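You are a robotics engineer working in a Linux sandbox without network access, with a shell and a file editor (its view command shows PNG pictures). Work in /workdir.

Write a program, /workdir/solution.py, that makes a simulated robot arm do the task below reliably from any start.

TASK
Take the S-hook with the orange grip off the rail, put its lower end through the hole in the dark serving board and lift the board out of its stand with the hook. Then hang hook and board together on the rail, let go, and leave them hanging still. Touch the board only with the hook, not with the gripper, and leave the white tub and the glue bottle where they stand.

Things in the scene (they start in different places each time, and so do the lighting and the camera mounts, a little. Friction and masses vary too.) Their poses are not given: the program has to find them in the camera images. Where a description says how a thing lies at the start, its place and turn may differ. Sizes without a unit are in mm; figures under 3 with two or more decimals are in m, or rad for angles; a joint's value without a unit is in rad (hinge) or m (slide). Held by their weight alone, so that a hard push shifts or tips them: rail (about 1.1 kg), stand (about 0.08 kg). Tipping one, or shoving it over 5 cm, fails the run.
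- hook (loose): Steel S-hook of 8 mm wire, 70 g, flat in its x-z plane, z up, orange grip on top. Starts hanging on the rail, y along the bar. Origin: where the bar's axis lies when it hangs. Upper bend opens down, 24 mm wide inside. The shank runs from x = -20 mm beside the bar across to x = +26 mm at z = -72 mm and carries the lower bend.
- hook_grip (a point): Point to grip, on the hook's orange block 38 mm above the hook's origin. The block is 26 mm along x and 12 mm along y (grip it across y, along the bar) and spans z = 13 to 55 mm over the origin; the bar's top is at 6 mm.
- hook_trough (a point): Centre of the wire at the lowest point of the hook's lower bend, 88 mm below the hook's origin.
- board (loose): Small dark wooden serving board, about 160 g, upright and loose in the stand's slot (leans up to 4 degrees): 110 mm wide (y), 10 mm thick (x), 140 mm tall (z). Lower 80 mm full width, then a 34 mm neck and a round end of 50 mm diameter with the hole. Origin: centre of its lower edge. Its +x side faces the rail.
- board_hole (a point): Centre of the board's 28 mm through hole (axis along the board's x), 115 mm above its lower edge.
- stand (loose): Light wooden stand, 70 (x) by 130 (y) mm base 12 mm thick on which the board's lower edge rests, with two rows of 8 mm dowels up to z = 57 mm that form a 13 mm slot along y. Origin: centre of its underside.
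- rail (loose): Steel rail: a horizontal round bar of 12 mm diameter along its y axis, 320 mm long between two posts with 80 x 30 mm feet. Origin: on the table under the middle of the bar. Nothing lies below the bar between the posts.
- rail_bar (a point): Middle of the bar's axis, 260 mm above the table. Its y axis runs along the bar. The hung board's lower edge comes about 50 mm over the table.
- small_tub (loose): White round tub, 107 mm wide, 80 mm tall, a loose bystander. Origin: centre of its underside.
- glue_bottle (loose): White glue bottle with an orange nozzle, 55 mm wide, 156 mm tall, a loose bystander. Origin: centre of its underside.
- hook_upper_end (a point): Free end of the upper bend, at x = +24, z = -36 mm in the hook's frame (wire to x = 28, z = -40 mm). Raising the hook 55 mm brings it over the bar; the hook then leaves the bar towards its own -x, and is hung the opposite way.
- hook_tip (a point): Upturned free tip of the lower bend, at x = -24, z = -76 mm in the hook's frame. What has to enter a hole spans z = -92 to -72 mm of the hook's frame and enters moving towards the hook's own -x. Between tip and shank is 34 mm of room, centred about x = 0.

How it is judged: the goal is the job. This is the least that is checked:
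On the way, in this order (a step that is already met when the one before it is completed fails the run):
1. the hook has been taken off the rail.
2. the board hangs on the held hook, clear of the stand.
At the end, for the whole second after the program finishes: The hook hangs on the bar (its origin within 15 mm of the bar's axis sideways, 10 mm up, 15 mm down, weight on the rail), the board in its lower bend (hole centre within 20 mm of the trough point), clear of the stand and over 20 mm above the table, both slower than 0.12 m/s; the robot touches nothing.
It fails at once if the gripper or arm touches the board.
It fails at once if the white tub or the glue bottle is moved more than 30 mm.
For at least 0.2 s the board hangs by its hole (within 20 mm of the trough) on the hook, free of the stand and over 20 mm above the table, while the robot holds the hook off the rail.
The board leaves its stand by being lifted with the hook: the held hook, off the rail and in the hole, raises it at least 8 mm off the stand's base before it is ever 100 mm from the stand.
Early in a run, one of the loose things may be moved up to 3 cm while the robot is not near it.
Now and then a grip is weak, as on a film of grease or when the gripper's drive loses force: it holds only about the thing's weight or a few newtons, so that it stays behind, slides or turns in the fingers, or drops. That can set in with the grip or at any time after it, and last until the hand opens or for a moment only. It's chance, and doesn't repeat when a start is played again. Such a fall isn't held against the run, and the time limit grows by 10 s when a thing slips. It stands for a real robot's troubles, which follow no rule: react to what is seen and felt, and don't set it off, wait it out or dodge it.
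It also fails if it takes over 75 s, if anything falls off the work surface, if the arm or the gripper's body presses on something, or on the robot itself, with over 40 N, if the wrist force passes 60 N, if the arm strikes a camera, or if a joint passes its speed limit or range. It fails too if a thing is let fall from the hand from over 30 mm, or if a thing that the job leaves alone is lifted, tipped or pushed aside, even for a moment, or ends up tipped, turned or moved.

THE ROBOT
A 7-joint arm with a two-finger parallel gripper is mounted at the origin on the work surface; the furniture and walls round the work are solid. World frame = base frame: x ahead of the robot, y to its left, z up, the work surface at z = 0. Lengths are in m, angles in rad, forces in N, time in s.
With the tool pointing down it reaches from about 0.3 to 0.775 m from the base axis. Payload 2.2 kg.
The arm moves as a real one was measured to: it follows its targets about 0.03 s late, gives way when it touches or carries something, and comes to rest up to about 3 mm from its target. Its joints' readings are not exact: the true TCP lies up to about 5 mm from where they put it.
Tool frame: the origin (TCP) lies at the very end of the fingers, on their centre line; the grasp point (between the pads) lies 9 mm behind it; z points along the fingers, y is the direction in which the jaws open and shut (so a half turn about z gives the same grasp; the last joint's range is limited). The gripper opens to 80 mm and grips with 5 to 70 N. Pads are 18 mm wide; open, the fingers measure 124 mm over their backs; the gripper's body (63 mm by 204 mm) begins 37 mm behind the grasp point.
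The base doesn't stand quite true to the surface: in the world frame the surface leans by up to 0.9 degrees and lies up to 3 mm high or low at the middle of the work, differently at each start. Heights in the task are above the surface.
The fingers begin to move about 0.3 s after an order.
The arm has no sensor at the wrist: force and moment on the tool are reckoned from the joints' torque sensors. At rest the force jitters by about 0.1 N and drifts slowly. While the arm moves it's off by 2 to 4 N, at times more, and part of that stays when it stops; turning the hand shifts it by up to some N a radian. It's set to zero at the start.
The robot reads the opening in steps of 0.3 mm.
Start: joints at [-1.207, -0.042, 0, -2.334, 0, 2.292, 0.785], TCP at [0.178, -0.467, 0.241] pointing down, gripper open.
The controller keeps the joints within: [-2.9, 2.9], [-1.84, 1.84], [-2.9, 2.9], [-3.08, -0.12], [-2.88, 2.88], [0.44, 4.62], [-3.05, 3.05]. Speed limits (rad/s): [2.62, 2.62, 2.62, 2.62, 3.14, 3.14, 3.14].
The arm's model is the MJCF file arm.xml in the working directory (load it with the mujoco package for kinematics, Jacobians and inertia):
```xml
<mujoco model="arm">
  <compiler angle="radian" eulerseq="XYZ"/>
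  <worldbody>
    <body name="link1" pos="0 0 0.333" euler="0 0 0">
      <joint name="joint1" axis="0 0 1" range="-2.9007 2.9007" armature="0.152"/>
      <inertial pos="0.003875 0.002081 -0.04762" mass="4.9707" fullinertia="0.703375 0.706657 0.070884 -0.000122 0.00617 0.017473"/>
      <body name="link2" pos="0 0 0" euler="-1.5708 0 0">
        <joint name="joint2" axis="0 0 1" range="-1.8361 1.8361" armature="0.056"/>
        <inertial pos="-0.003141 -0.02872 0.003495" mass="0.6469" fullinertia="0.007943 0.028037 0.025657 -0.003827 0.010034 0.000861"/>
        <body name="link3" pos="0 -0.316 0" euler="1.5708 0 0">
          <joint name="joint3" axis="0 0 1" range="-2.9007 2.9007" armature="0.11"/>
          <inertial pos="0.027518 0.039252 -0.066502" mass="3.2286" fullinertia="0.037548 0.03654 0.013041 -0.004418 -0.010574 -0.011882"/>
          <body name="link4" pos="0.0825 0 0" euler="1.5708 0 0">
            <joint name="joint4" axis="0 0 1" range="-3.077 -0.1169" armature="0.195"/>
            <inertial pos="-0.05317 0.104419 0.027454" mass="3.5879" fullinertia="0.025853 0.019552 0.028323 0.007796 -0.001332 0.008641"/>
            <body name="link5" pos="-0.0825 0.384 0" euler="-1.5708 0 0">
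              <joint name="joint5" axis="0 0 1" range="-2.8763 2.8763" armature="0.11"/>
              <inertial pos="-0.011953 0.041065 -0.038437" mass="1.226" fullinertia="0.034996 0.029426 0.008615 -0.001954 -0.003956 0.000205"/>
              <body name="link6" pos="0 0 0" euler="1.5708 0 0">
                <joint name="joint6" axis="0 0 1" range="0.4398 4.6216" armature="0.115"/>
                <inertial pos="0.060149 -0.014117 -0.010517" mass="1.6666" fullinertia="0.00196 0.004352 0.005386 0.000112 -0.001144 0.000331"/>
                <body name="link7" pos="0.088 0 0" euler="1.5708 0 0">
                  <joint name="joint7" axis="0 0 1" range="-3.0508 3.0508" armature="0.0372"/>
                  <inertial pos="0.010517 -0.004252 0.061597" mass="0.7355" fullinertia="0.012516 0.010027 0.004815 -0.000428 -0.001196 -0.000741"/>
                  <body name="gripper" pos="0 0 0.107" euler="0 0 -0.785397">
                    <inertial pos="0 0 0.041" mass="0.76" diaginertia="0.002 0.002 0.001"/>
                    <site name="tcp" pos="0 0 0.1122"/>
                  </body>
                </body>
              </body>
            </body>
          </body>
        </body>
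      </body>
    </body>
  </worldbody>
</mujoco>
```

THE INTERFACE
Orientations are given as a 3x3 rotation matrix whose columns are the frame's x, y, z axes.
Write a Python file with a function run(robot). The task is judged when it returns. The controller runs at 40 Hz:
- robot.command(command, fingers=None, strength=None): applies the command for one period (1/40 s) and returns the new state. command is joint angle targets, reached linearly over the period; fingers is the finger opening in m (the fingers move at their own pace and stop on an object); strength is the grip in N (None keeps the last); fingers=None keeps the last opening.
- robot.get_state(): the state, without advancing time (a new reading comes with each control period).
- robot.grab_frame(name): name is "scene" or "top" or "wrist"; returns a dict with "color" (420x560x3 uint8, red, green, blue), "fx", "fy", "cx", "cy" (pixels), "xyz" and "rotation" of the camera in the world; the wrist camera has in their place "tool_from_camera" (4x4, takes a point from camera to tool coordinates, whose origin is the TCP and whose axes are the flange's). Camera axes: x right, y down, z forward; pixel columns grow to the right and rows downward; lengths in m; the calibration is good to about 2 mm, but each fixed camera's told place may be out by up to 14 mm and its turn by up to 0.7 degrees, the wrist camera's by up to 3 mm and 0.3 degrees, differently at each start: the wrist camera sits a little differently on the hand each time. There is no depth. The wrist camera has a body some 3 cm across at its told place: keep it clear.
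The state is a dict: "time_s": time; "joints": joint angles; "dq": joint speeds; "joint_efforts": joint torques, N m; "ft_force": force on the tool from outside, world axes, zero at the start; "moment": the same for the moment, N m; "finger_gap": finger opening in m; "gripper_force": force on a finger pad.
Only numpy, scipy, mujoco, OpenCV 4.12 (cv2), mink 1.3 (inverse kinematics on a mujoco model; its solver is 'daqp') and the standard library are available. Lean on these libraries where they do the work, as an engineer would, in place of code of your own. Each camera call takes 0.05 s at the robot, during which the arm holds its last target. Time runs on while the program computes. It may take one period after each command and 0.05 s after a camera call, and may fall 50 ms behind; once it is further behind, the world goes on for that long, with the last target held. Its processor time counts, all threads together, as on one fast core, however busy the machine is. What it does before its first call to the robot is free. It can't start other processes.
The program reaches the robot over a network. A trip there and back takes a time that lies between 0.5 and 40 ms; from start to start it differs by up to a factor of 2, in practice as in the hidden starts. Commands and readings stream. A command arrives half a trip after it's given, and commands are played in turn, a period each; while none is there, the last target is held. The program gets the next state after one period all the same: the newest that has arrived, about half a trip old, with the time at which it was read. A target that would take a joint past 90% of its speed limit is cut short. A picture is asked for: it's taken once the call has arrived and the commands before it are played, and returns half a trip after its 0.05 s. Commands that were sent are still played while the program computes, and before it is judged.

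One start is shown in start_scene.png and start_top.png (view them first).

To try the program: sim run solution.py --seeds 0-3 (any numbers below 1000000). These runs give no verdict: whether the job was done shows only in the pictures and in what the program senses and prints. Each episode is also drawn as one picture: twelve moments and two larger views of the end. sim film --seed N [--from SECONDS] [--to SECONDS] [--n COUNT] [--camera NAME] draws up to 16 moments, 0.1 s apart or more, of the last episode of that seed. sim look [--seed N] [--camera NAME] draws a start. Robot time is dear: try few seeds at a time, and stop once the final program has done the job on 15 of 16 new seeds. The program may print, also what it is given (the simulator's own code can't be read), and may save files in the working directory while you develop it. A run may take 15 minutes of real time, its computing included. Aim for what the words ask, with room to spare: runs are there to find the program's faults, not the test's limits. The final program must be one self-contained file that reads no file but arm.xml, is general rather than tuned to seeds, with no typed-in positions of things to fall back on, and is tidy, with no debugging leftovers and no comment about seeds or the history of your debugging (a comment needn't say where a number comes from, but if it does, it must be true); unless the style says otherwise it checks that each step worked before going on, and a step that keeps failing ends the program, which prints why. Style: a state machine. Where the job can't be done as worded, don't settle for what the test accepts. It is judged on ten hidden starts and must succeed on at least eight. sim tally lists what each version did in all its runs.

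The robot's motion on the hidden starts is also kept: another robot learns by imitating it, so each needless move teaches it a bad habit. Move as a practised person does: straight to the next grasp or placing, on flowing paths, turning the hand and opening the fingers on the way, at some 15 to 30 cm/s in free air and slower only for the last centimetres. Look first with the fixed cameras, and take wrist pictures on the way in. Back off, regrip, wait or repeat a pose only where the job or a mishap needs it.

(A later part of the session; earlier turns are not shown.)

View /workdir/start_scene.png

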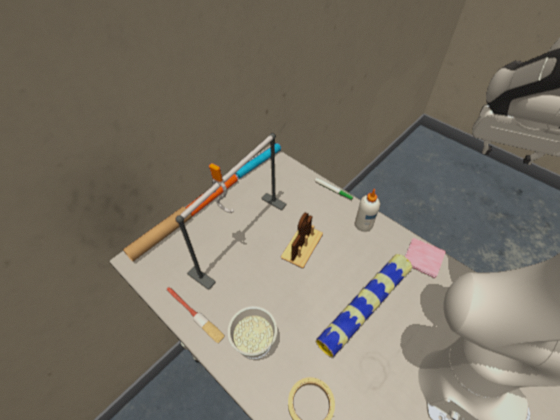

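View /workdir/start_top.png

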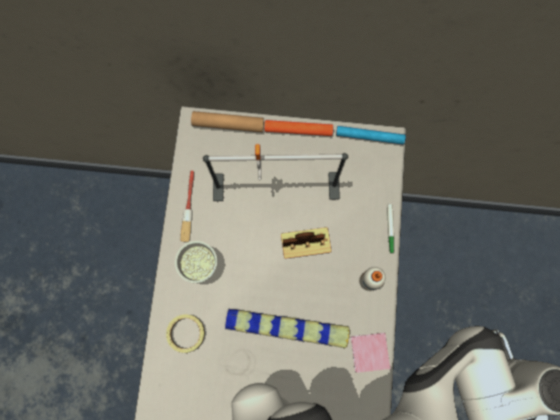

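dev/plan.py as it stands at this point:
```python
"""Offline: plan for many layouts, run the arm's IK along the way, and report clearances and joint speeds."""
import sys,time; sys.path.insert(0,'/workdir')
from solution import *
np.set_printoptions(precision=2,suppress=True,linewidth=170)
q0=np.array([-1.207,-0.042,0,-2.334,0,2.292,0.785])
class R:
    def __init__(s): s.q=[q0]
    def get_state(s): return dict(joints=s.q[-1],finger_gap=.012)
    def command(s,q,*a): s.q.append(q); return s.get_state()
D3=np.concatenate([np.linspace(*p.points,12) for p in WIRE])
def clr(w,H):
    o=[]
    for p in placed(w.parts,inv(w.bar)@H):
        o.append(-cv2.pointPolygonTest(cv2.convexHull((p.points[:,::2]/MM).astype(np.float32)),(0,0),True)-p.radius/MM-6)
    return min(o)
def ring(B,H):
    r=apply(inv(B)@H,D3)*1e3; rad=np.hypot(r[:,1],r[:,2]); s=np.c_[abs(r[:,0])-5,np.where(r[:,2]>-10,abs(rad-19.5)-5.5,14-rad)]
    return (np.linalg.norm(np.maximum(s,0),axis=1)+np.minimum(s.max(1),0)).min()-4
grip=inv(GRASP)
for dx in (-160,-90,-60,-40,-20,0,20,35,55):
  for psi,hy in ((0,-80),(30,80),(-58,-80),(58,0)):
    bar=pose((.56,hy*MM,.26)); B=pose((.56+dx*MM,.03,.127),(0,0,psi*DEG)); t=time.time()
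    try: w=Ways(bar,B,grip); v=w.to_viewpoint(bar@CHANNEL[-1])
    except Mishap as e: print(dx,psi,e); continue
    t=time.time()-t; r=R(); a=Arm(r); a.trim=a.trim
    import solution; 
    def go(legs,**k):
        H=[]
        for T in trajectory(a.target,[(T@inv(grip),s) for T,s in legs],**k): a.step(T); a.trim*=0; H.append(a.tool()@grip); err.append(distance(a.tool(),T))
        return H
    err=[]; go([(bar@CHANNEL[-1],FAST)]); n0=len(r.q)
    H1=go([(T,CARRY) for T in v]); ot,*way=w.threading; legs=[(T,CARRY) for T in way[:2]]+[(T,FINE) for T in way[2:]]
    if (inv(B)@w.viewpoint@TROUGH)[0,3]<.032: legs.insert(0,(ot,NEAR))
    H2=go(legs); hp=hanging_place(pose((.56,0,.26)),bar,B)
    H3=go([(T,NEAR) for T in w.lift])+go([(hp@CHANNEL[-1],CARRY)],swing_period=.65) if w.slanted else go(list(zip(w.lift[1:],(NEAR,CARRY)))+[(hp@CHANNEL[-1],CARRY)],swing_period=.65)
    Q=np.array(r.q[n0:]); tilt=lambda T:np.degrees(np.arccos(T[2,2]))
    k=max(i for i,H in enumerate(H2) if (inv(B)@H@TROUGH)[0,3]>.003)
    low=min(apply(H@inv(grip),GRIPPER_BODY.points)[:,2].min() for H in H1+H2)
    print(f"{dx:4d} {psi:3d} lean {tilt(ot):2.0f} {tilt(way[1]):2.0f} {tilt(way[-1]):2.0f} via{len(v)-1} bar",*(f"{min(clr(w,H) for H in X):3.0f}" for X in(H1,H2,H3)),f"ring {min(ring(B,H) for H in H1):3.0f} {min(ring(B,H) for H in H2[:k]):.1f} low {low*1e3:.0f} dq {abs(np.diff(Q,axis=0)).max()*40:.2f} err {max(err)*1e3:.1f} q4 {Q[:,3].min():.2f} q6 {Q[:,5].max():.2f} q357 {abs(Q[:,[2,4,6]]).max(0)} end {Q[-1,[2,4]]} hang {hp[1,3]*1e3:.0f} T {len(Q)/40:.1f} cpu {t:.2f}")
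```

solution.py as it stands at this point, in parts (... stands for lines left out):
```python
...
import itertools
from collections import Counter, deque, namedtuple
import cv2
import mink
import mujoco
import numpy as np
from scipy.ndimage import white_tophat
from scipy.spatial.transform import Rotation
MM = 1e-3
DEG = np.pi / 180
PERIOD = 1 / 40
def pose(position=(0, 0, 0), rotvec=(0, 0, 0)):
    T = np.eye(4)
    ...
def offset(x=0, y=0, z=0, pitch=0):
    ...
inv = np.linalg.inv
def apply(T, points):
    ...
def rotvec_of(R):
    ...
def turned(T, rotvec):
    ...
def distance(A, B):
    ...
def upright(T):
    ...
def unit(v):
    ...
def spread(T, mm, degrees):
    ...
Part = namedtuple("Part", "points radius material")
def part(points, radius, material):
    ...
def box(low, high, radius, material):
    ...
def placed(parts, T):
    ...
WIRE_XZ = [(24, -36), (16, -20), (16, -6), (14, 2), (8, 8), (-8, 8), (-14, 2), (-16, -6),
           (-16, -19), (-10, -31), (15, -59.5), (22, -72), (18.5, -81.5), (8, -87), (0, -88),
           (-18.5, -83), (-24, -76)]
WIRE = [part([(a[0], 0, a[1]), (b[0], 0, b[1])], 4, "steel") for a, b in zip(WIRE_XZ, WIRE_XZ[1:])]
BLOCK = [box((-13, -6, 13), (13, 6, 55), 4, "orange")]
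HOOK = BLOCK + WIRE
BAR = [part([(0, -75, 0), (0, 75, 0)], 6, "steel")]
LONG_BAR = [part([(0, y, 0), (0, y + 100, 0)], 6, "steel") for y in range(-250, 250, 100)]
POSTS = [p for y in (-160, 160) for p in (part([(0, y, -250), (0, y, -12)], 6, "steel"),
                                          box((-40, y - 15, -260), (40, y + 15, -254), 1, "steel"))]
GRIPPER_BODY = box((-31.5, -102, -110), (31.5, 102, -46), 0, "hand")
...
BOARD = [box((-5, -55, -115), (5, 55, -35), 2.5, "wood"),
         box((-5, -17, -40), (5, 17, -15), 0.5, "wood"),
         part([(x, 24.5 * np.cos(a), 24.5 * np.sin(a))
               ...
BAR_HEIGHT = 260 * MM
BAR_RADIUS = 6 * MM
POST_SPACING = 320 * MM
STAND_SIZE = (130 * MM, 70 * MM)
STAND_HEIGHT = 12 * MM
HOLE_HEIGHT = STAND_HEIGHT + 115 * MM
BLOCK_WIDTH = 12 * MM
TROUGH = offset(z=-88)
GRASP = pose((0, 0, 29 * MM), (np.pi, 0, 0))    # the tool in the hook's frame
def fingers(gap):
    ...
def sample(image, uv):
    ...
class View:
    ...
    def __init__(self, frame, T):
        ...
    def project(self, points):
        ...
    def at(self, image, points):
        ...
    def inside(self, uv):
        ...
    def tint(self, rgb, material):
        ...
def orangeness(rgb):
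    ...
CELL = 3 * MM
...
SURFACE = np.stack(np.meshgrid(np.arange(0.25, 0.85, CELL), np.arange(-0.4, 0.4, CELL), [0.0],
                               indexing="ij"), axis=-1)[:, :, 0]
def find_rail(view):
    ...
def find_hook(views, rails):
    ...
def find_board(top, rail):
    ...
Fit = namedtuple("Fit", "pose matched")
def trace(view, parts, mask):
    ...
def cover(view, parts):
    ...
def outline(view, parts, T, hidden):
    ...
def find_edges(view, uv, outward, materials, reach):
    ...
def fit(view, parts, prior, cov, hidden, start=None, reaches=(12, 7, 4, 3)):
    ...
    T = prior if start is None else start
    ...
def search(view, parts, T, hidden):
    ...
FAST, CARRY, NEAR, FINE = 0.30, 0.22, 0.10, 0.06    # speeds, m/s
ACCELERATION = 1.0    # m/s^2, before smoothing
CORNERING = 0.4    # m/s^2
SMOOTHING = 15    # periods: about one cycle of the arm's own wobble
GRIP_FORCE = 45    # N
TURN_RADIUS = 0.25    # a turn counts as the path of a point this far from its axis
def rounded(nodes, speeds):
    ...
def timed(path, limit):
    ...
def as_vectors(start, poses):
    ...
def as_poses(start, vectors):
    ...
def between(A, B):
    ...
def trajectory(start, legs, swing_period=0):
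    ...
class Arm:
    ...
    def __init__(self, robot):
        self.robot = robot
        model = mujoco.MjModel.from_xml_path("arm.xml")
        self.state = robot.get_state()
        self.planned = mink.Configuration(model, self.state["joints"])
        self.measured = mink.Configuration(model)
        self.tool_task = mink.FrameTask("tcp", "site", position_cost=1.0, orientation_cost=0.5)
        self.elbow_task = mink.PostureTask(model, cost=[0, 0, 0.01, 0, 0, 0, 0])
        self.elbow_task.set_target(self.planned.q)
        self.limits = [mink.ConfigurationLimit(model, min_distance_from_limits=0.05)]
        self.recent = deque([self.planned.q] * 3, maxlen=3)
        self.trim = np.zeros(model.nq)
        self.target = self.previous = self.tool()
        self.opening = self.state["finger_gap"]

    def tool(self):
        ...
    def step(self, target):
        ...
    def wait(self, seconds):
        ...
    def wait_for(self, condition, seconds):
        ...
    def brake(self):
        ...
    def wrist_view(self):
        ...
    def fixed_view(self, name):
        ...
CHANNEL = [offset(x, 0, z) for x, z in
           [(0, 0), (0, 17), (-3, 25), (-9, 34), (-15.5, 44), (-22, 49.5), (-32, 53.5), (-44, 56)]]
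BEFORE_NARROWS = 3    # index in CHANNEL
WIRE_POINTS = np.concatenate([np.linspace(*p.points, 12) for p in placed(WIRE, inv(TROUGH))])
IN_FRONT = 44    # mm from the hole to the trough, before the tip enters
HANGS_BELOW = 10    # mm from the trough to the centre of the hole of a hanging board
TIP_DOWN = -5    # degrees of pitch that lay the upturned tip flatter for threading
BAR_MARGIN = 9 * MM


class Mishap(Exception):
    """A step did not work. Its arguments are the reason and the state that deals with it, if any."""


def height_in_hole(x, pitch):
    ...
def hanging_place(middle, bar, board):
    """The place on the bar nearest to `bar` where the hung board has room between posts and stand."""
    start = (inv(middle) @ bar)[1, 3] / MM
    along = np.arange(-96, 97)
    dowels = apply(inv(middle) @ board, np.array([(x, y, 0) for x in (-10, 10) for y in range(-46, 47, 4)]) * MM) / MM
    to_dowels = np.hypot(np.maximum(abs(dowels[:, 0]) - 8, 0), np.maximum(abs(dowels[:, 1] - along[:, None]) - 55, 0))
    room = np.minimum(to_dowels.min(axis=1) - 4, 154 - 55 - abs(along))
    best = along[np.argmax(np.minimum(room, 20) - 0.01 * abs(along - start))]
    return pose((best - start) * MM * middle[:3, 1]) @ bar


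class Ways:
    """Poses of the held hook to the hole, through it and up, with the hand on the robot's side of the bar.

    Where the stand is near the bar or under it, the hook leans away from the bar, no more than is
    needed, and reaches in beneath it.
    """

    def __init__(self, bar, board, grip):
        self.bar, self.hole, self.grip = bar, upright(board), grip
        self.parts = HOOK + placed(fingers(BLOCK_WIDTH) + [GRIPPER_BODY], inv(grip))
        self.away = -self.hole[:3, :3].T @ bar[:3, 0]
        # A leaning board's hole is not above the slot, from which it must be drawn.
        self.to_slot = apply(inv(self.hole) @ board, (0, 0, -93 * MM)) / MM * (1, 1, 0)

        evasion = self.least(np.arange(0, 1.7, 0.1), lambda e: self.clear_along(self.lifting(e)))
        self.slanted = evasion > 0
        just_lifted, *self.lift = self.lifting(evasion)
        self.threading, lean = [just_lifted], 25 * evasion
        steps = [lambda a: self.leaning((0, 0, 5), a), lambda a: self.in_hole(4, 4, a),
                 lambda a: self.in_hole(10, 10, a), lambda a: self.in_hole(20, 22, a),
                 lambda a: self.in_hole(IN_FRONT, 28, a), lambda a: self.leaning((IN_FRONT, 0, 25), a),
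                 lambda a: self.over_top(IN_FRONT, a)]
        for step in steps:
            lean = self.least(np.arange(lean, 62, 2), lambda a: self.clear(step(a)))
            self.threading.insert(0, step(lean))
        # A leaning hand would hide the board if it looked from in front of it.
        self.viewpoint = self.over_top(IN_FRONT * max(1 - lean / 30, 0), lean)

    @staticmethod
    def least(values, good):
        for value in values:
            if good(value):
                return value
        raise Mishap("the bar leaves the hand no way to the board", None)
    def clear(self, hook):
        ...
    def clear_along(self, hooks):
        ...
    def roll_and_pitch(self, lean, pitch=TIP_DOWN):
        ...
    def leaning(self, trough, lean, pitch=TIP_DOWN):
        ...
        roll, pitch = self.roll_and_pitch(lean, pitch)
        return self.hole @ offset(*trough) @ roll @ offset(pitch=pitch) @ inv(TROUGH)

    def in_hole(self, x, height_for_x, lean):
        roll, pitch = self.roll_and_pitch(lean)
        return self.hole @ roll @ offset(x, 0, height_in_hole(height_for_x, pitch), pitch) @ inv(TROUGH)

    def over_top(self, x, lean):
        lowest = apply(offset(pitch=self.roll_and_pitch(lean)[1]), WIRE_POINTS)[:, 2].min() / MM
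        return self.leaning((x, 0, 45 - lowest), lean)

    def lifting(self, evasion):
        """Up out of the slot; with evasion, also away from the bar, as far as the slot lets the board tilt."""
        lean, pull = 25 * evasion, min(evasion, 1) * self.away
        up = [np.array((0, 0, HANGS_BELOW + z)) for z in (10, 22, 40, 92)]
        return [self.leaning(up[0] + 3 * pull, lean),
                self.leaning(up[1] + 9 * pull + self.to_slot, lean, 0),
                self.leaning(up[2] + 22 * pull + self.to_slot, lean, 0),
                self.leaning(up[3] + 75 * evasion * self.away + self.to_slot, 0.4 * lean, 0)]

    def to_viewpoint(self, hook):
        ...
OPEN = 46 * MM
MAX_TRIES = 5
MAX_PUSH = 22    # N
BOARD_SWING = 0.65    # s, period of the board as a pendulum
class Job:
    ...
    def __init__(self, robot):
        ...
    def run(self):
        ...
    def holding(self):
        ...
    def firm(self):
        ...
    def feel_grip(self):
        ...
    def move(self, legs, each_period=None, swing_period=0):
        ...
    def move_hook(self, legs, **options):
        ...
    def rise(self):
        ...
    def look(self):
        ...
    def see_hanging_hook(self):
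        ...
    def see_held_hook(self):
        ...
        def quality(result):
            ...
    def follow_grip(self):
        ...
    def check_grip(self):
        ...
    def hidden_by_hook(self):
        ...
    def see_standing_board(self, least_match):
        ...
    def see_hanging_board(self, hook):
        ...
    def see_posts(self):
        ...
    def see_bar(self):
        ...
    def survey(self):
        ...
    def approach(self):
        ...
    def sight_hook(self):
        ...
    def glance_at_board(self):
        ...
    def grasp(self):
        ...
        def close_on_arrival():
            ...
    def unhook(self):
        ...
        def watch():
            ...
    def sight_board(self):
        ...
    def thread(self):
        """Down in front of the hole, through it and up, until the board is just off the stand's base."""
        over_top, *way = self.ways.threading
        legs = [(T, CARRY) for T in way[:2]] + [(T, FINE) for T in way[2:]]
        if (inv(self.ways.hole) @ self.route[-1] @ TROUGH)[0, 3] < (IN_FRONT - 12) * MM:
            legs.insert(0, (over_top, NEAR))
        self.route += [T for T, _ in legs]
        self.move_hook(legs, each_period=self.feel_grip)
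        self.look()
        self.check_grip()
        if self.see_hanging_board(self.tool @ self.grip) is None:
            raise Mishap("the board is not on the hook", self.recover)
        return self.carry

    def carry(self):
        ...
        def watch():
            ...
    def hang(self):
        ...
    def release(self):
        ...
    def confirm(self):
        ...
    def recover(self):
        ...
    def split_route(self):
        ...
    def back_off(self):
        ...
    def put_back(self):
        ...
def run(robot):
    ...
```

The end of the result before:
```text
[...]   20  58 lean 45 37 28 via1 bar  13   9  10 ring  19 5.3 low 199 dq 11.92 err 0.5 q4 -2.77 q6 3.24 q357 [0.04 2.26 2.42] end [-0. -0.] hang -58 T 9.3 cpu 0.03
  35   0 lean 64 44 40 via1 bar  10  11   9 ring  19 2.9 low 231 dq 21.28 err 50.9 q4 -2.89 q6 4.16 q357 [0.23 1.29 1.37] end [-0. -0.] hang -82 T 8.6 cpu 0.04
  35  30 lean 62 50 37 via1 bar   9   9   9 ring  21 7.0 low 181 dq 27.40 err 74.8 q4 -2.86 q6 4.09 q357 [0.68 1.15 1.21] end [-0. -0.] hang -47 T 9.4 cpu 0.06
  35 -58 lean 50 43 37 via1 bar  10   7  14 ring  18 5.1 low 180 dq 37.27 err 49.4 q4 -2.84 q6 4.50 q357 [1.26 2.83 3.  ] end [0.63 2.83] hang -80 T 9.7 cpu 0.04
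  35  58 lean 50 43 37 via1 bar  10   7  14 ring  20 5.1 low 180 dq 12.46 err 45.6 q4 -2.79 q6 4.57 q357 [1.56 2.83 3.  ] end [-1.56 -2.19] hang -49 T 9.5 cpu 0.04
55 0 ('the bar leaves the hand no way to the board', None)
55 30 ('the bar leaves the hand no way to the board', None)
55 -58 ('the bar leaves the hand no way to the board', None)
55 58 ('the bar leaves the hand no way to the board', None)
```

```bash
cd /workdir; python - <<'E'
s=open('solution.py').read()
def rep(a,b):
    global s
    assert s.count(a)==1,a
    s=s.replace(a,b)
def cut(a,b,new):
    global s
    i=s.index(a); k=s.index(b,i); s=s[:i]+new+s[k:]
cut("        self.threading, lean = [just_lifted]","    @staticmethod",'''        way, lean = [just_lifted], 25 * evasion
        for step in (lambda a: self.leaning((0, 0, 5), a), lambda a: self.in_hole(4, 4, a),
                     lambda a: self.in_hole(10, 10, a), lambda a: self.in_hole(20, 22, a),
                     lambda a: self.in_hole(IN_FRONT, 28, a)):
            lean = self.least(np.arange(lean, MOST_LEAN, 2), lambda a: self.clear(step(a)))
            way.insert(0, step(lean))
        self.viewpoint, entry = self.least(self.entries(way[0], lean), lambda e: self.clear_along(e + way[:1]))
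        self.threading = [entry] + way

''')
cut("    def over_top(self","    def lifting(",'''    def entries(self, in_front, lean):
        """Ways down from above the board's top: in front of the hole, or else past the side of the round end."""
        for more in np.arange(lean, 18, 2):
            yield [self.leaning((IN_FRONT, 0, z), more) for z in (45, 25)]
        hook_side = np.sign((inv(self.hole) @ self.bar)[1, 3])
        side = np.copysign(50, self.away[1] + 0.25 * hook_side)
        beside = pose(side * MM * self.hole[:3, 1]) @ in_front
        for more, back in itertools.product((0, 5), range(0, 100, 6)):
            yield [self.leaning(np.array((IN_FRONT, side, 52)) + back * self.away, lean + more), beside]

''')
rep("BAR_MARGIN = 9 * MM\n","MOST_LEAN = 48    # degrees\nBAR_MARGIN = 9 * MM\n")
cut("        over_top, *way = self.ways.threading","        self.route += [T for T, _ in legs]",'''        way = self.ways.threading
        legs = [(T, CARRY) for T in way[:2]] + [(T, FINE) for T in way[2:]]
        if distance(self.ways.viewpoint @ TROUGH, self.route[-1] @ TROUGH) > 12 * MM:
            legs.insert(0, (self.ways.viewpoint, NEAR))
''')
rep("cost=[0, 0, 0.01, 0, 0, 0, 0])","cost=[0, 0, 0.005, 0, 0.01, 0, 0])")
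rep("        self.elbow_task = mink","        # Keeping joints 3 and 5 near their start lets the elbow help when the wrist is stretched out.\n        self.elbow_task = mink")
open('solution.py','w').write(s)
p=open('dev/plan.py').read()
p=p.replace("ot,*way=w.threading","ot=w.viewpoint; way=w.threading").replace("    if (inv(B)@w.viewpoint@TROUGH)[0,3]<.032: legs.insert(0,(ot,NEAR))\n","").replace(".56","X").replace("grip=inv(GRASP)","grip=inv(GRASP); X=float(sys.argv[1])").replace("(-160,-90,-60,-40,-20,0,20,35,55)","(-160,-60,-40,-20,0,20,35)").replace("for X in(H1,H2,H3)","for Y in(H1,H2,H3)").replace("for H in X)","for H in Y)")
open('dev/plan.py','w').write(p)
E
python dev/plan.py .53
```

```text
-160   0 lean  5  5  5 via0 bar  17  92  17 ring  27 5.8 low 280 dq 0.64 err 0.0 q4 -2.82 q6 2.43 q357 [0.01 0.   0.87] end [ 0. -0.] hang -79 T 5.9 cpu 0.03
-160  30 lean  5  5  5 via0 bar  17  59  17 ring  27 5.8 low 280 dq 0.76 err 0.0 q4 -2.81 q6 2.42 q357 [0.05 0.02 0.95] end [ 0. -0.] hang 79 T 6.0 cpu 0.03
-160 -58 lean  5  5  5 via0 bar  17  45  17 ring  27 5.8 low 280 dq 0.95 err 0.0 q4 -2.77 q6 2.37 q357 [0.11 0.05 1.95] end [ 0. -0.] hang -79 T 7.1 cpu 0.03
-160  58 lean  5  5  5 via0 bar  17  45  17 ring  27 5.8 low 280 dq 0.74 err 0.0 q4 -2.78 q6 2.39 q357 [0.1  0.04 0.79] end [ 0. -0.] hang 0 T 7.0 cpu 0.03
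 -60   0 lean 13  5  5 via1 bar   9   9  17 ring  25 5.8 low 280 dq 0.71 err 0.0 q4 -2.52 q6 2.53 q357 [0.02 0.02 0.86] end [ 0. -0.] hang -79 T 6.0 cpu 0.03
 -60  30 lean  9  9  5 via1 bar  11  11  17 ring  26 5.8 low 277 dq 0.91 err 0.0 q4 -2.51 q6 2.49 q357 [0.05 0.05 0.95] end [ 0. -0.] hang 79 T 5.8 cpu 0.04
 -60 -58 lean  6  6  5 via0 bar  10  14  17 ring  27 5.8 low 278 dq 1.03 err 0.0 q4 -2.47 q6 2.40 q357 [0.09 0.1  1.96] end [ 0. -0.] hang -79 T 7.0 cpu 0.02
 -60  58 lean  6  6  5 via0 bar  10  14  17 ring  27 5.8 low 278 dq 0.80 err 0.0 q4 -2.48 q6 2.42 q357 [0.08 0.09 0.79] end [ 0. -0.] hang -74 T 6.9 cpu 0.03
 -40   0 lean 16 16  8 via1 bar  14  13  13 ring  43 6.2 low 273 dq 0.78 err 0.0 q4 -2.55 q6 2.69 q357 [0.02 0.02 0.86] end [ 0. -0.] hang -79 T 6.9 cpu 0.05
 -40  30 lean 16 16  5 via0 bar   9  10  10 ring  47 5.8 low 261 dq 0.73 err 0.0 q4 -2.62 q6 2.72 q357 [0.04 0.05 0.95] end [ 0. -0.] hang -82 T 6.8 cpu 0.04
 -40 -58 lean 13 13  5 via1 bar  17  11  17 ring  25 6.0 low 264 dq 1.05 err 0.0 q4 -2.54 q6 2.59 q357 [0.13 0.12 1.96] end [ 0. -0.] hang -79 T 7.3 cpu 0.04
 -40  58 lean 13 13  5 via1 bar  17  11  17 ring  25 6.0 low 264 dq 0.80 err 0.0 q4 -2.53 q6 2.60 q357 [0.09 0.09 0.79] end [ 0. -0.] hang -80 T 7.2 cpu 0.04
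 -20   0 lean 23 23 15 via1 bar  11  10  12 ring  41 6.2 low 265 dq 1.10 err 0.0 q4 -2.66 q6 2.89 q357 [0.06 0.04 0.88] end [ 0. -0.] hang -87 T 7.1 cpu 0.07
 -20  30 lean 24 24 12 via1 bar  14  10   9 ring  45 6.8 low 247 dq 0.90 err 0.0 q4 -2.69 q6 2.92 q357 [0.08 0.05 0.95] end [ 0. -0.] hang -86 T 7.6 cpu 0.05
 -20 -58 lean 20 20 11 via0 bar  15  10  13 ring  47 6.7 low 243 dq 1.00 err 0.0 q4 -2.74 q6 2.82 q357 [0.23 0.14 2.  ] end [ 0. -0.] hang -79 T 8.5 cpu 0.04
 -20  58 lean 20 20 11 via0 bar  15  10  13 ring  45 6.7 low 243 dq 0.69 err 0.0 q4 -2.72 q6 2.83 q357 [0.12 0.09 0.79] end [ 0. -0.] hang -80 T 8.6 cpu 0.05
   0   0 lean 30 30 23 via1 bar  12   9  10 ring  41 5.1 low 254 dq 1.30 err 0.1 q4 -2.77 q6 3.11 q357 [0.18 0.08 0.91] end [ 0. -0.] hang -87 T 7.4 cpu 0.07
   0  30 lean 34 34 22 via1 bar  10  10  13 ring  43 5.8 low 224 dq 1.10 err 0.1 q4 -2.78 q6 3.22 q357 [0.24 0.05 0.95] end [ 0. -0.] hang -86 T 7.9 cpu 0.07
   0 -58 lean 30 30 18 via0 bar  11   9  10 ring  46 6.8 low 218 dq 1.01 err 0.2 q4 -2.84 q6 3.10 q357 [0.54 0.17 2.06] end [ 0. -0.] hang -79 T 8.7 cpu 0.05
   0  58 lean 30 30 18 via0 bar  11   9  10 ring  43 6.8 low 218 dq 0.69 err 0.1 q4 -2.82 q6 3.11 q357 [0.22 0.1  0.79] end [ 0. -0.] hang -71 T 8.7 cpu 0.05
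  20   0 lean 39 39 32 via1 bar  10  10  11 ring  41 3.9 low 241 dq 4.84 err 1.1 q4 -2.85 q6 3.36 q357 [0.77 0.29 0.92] end [-0. -0.] hang -87 T 7.7 cpu 0.08
  20  30 lean 41 41 29 via1 bar  10  10  11 ring  42 4.6 low 205 dq 2.40 err 0.4 q4 -2.84 q6 3.46 q357 [0.49 0.2  0.95] end [ 0. -0.] hang -73 T 8.2 cpu 0.06
  20 -58 lean 37 37 28 via1 bar  17   9  10 ring  45 5.5 low 196 dq 1.24 err 0.6 q4 -2.89 q6 3.35 q357 [1.05 0.16 2.12] end [ 0. -0.] hang -80 T 9.1 cpu 0.07
  20  58 lean 37 37 28 via1 bar  17   9  10 ring  44 5.6 low 196 dq 1.52 err 0.4 q4 -2.87 q6 3.36 q357 [0.59 0.11 0.79] end [ 0. -0.] hang -58 T 9.1 cpu 0.07
  35   0 lean 44 44 40 via1 bar   9  11   9 ring  42 2.9 low 231 dq 1.86 err 0.5 q4 -2.89 q6 3.54 q357 [0.43 0.33 0.89] end [ 0. -0.] hang -82 T 8.1 cpu 0.09
  35  30 lean 50 50 37 via1 bar  11  10   9 ring  38 3.3 low 180 dq 4.21 err 0.7 q4 -2.87 q6 3.78 q357 [0.65 0.34 0.95] end [ 0. -0.] hang -47 T 8.7 cpu 0.06
  35 -58 lean 43 43 37 via1 bar  14  12  15 ring  44 3.6 low 177 dq 114.35 err 93.5 q4 -2.91 q6 3.57 q357 [1.92 2.59 2.01] end [ 0. -0.] hang -80 T 9.3 cpu 0.08
  35  58 lean 43 43 37 via1 bar  14  12  14 ring  42 4.6 low 178 dq 10.21 err 1.9 q4 -2.89 q6 3.56 q357 [0.94 0.5  0.79] end [ 0. -0.] hang -49 T 9.3 cpu 0.07
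```

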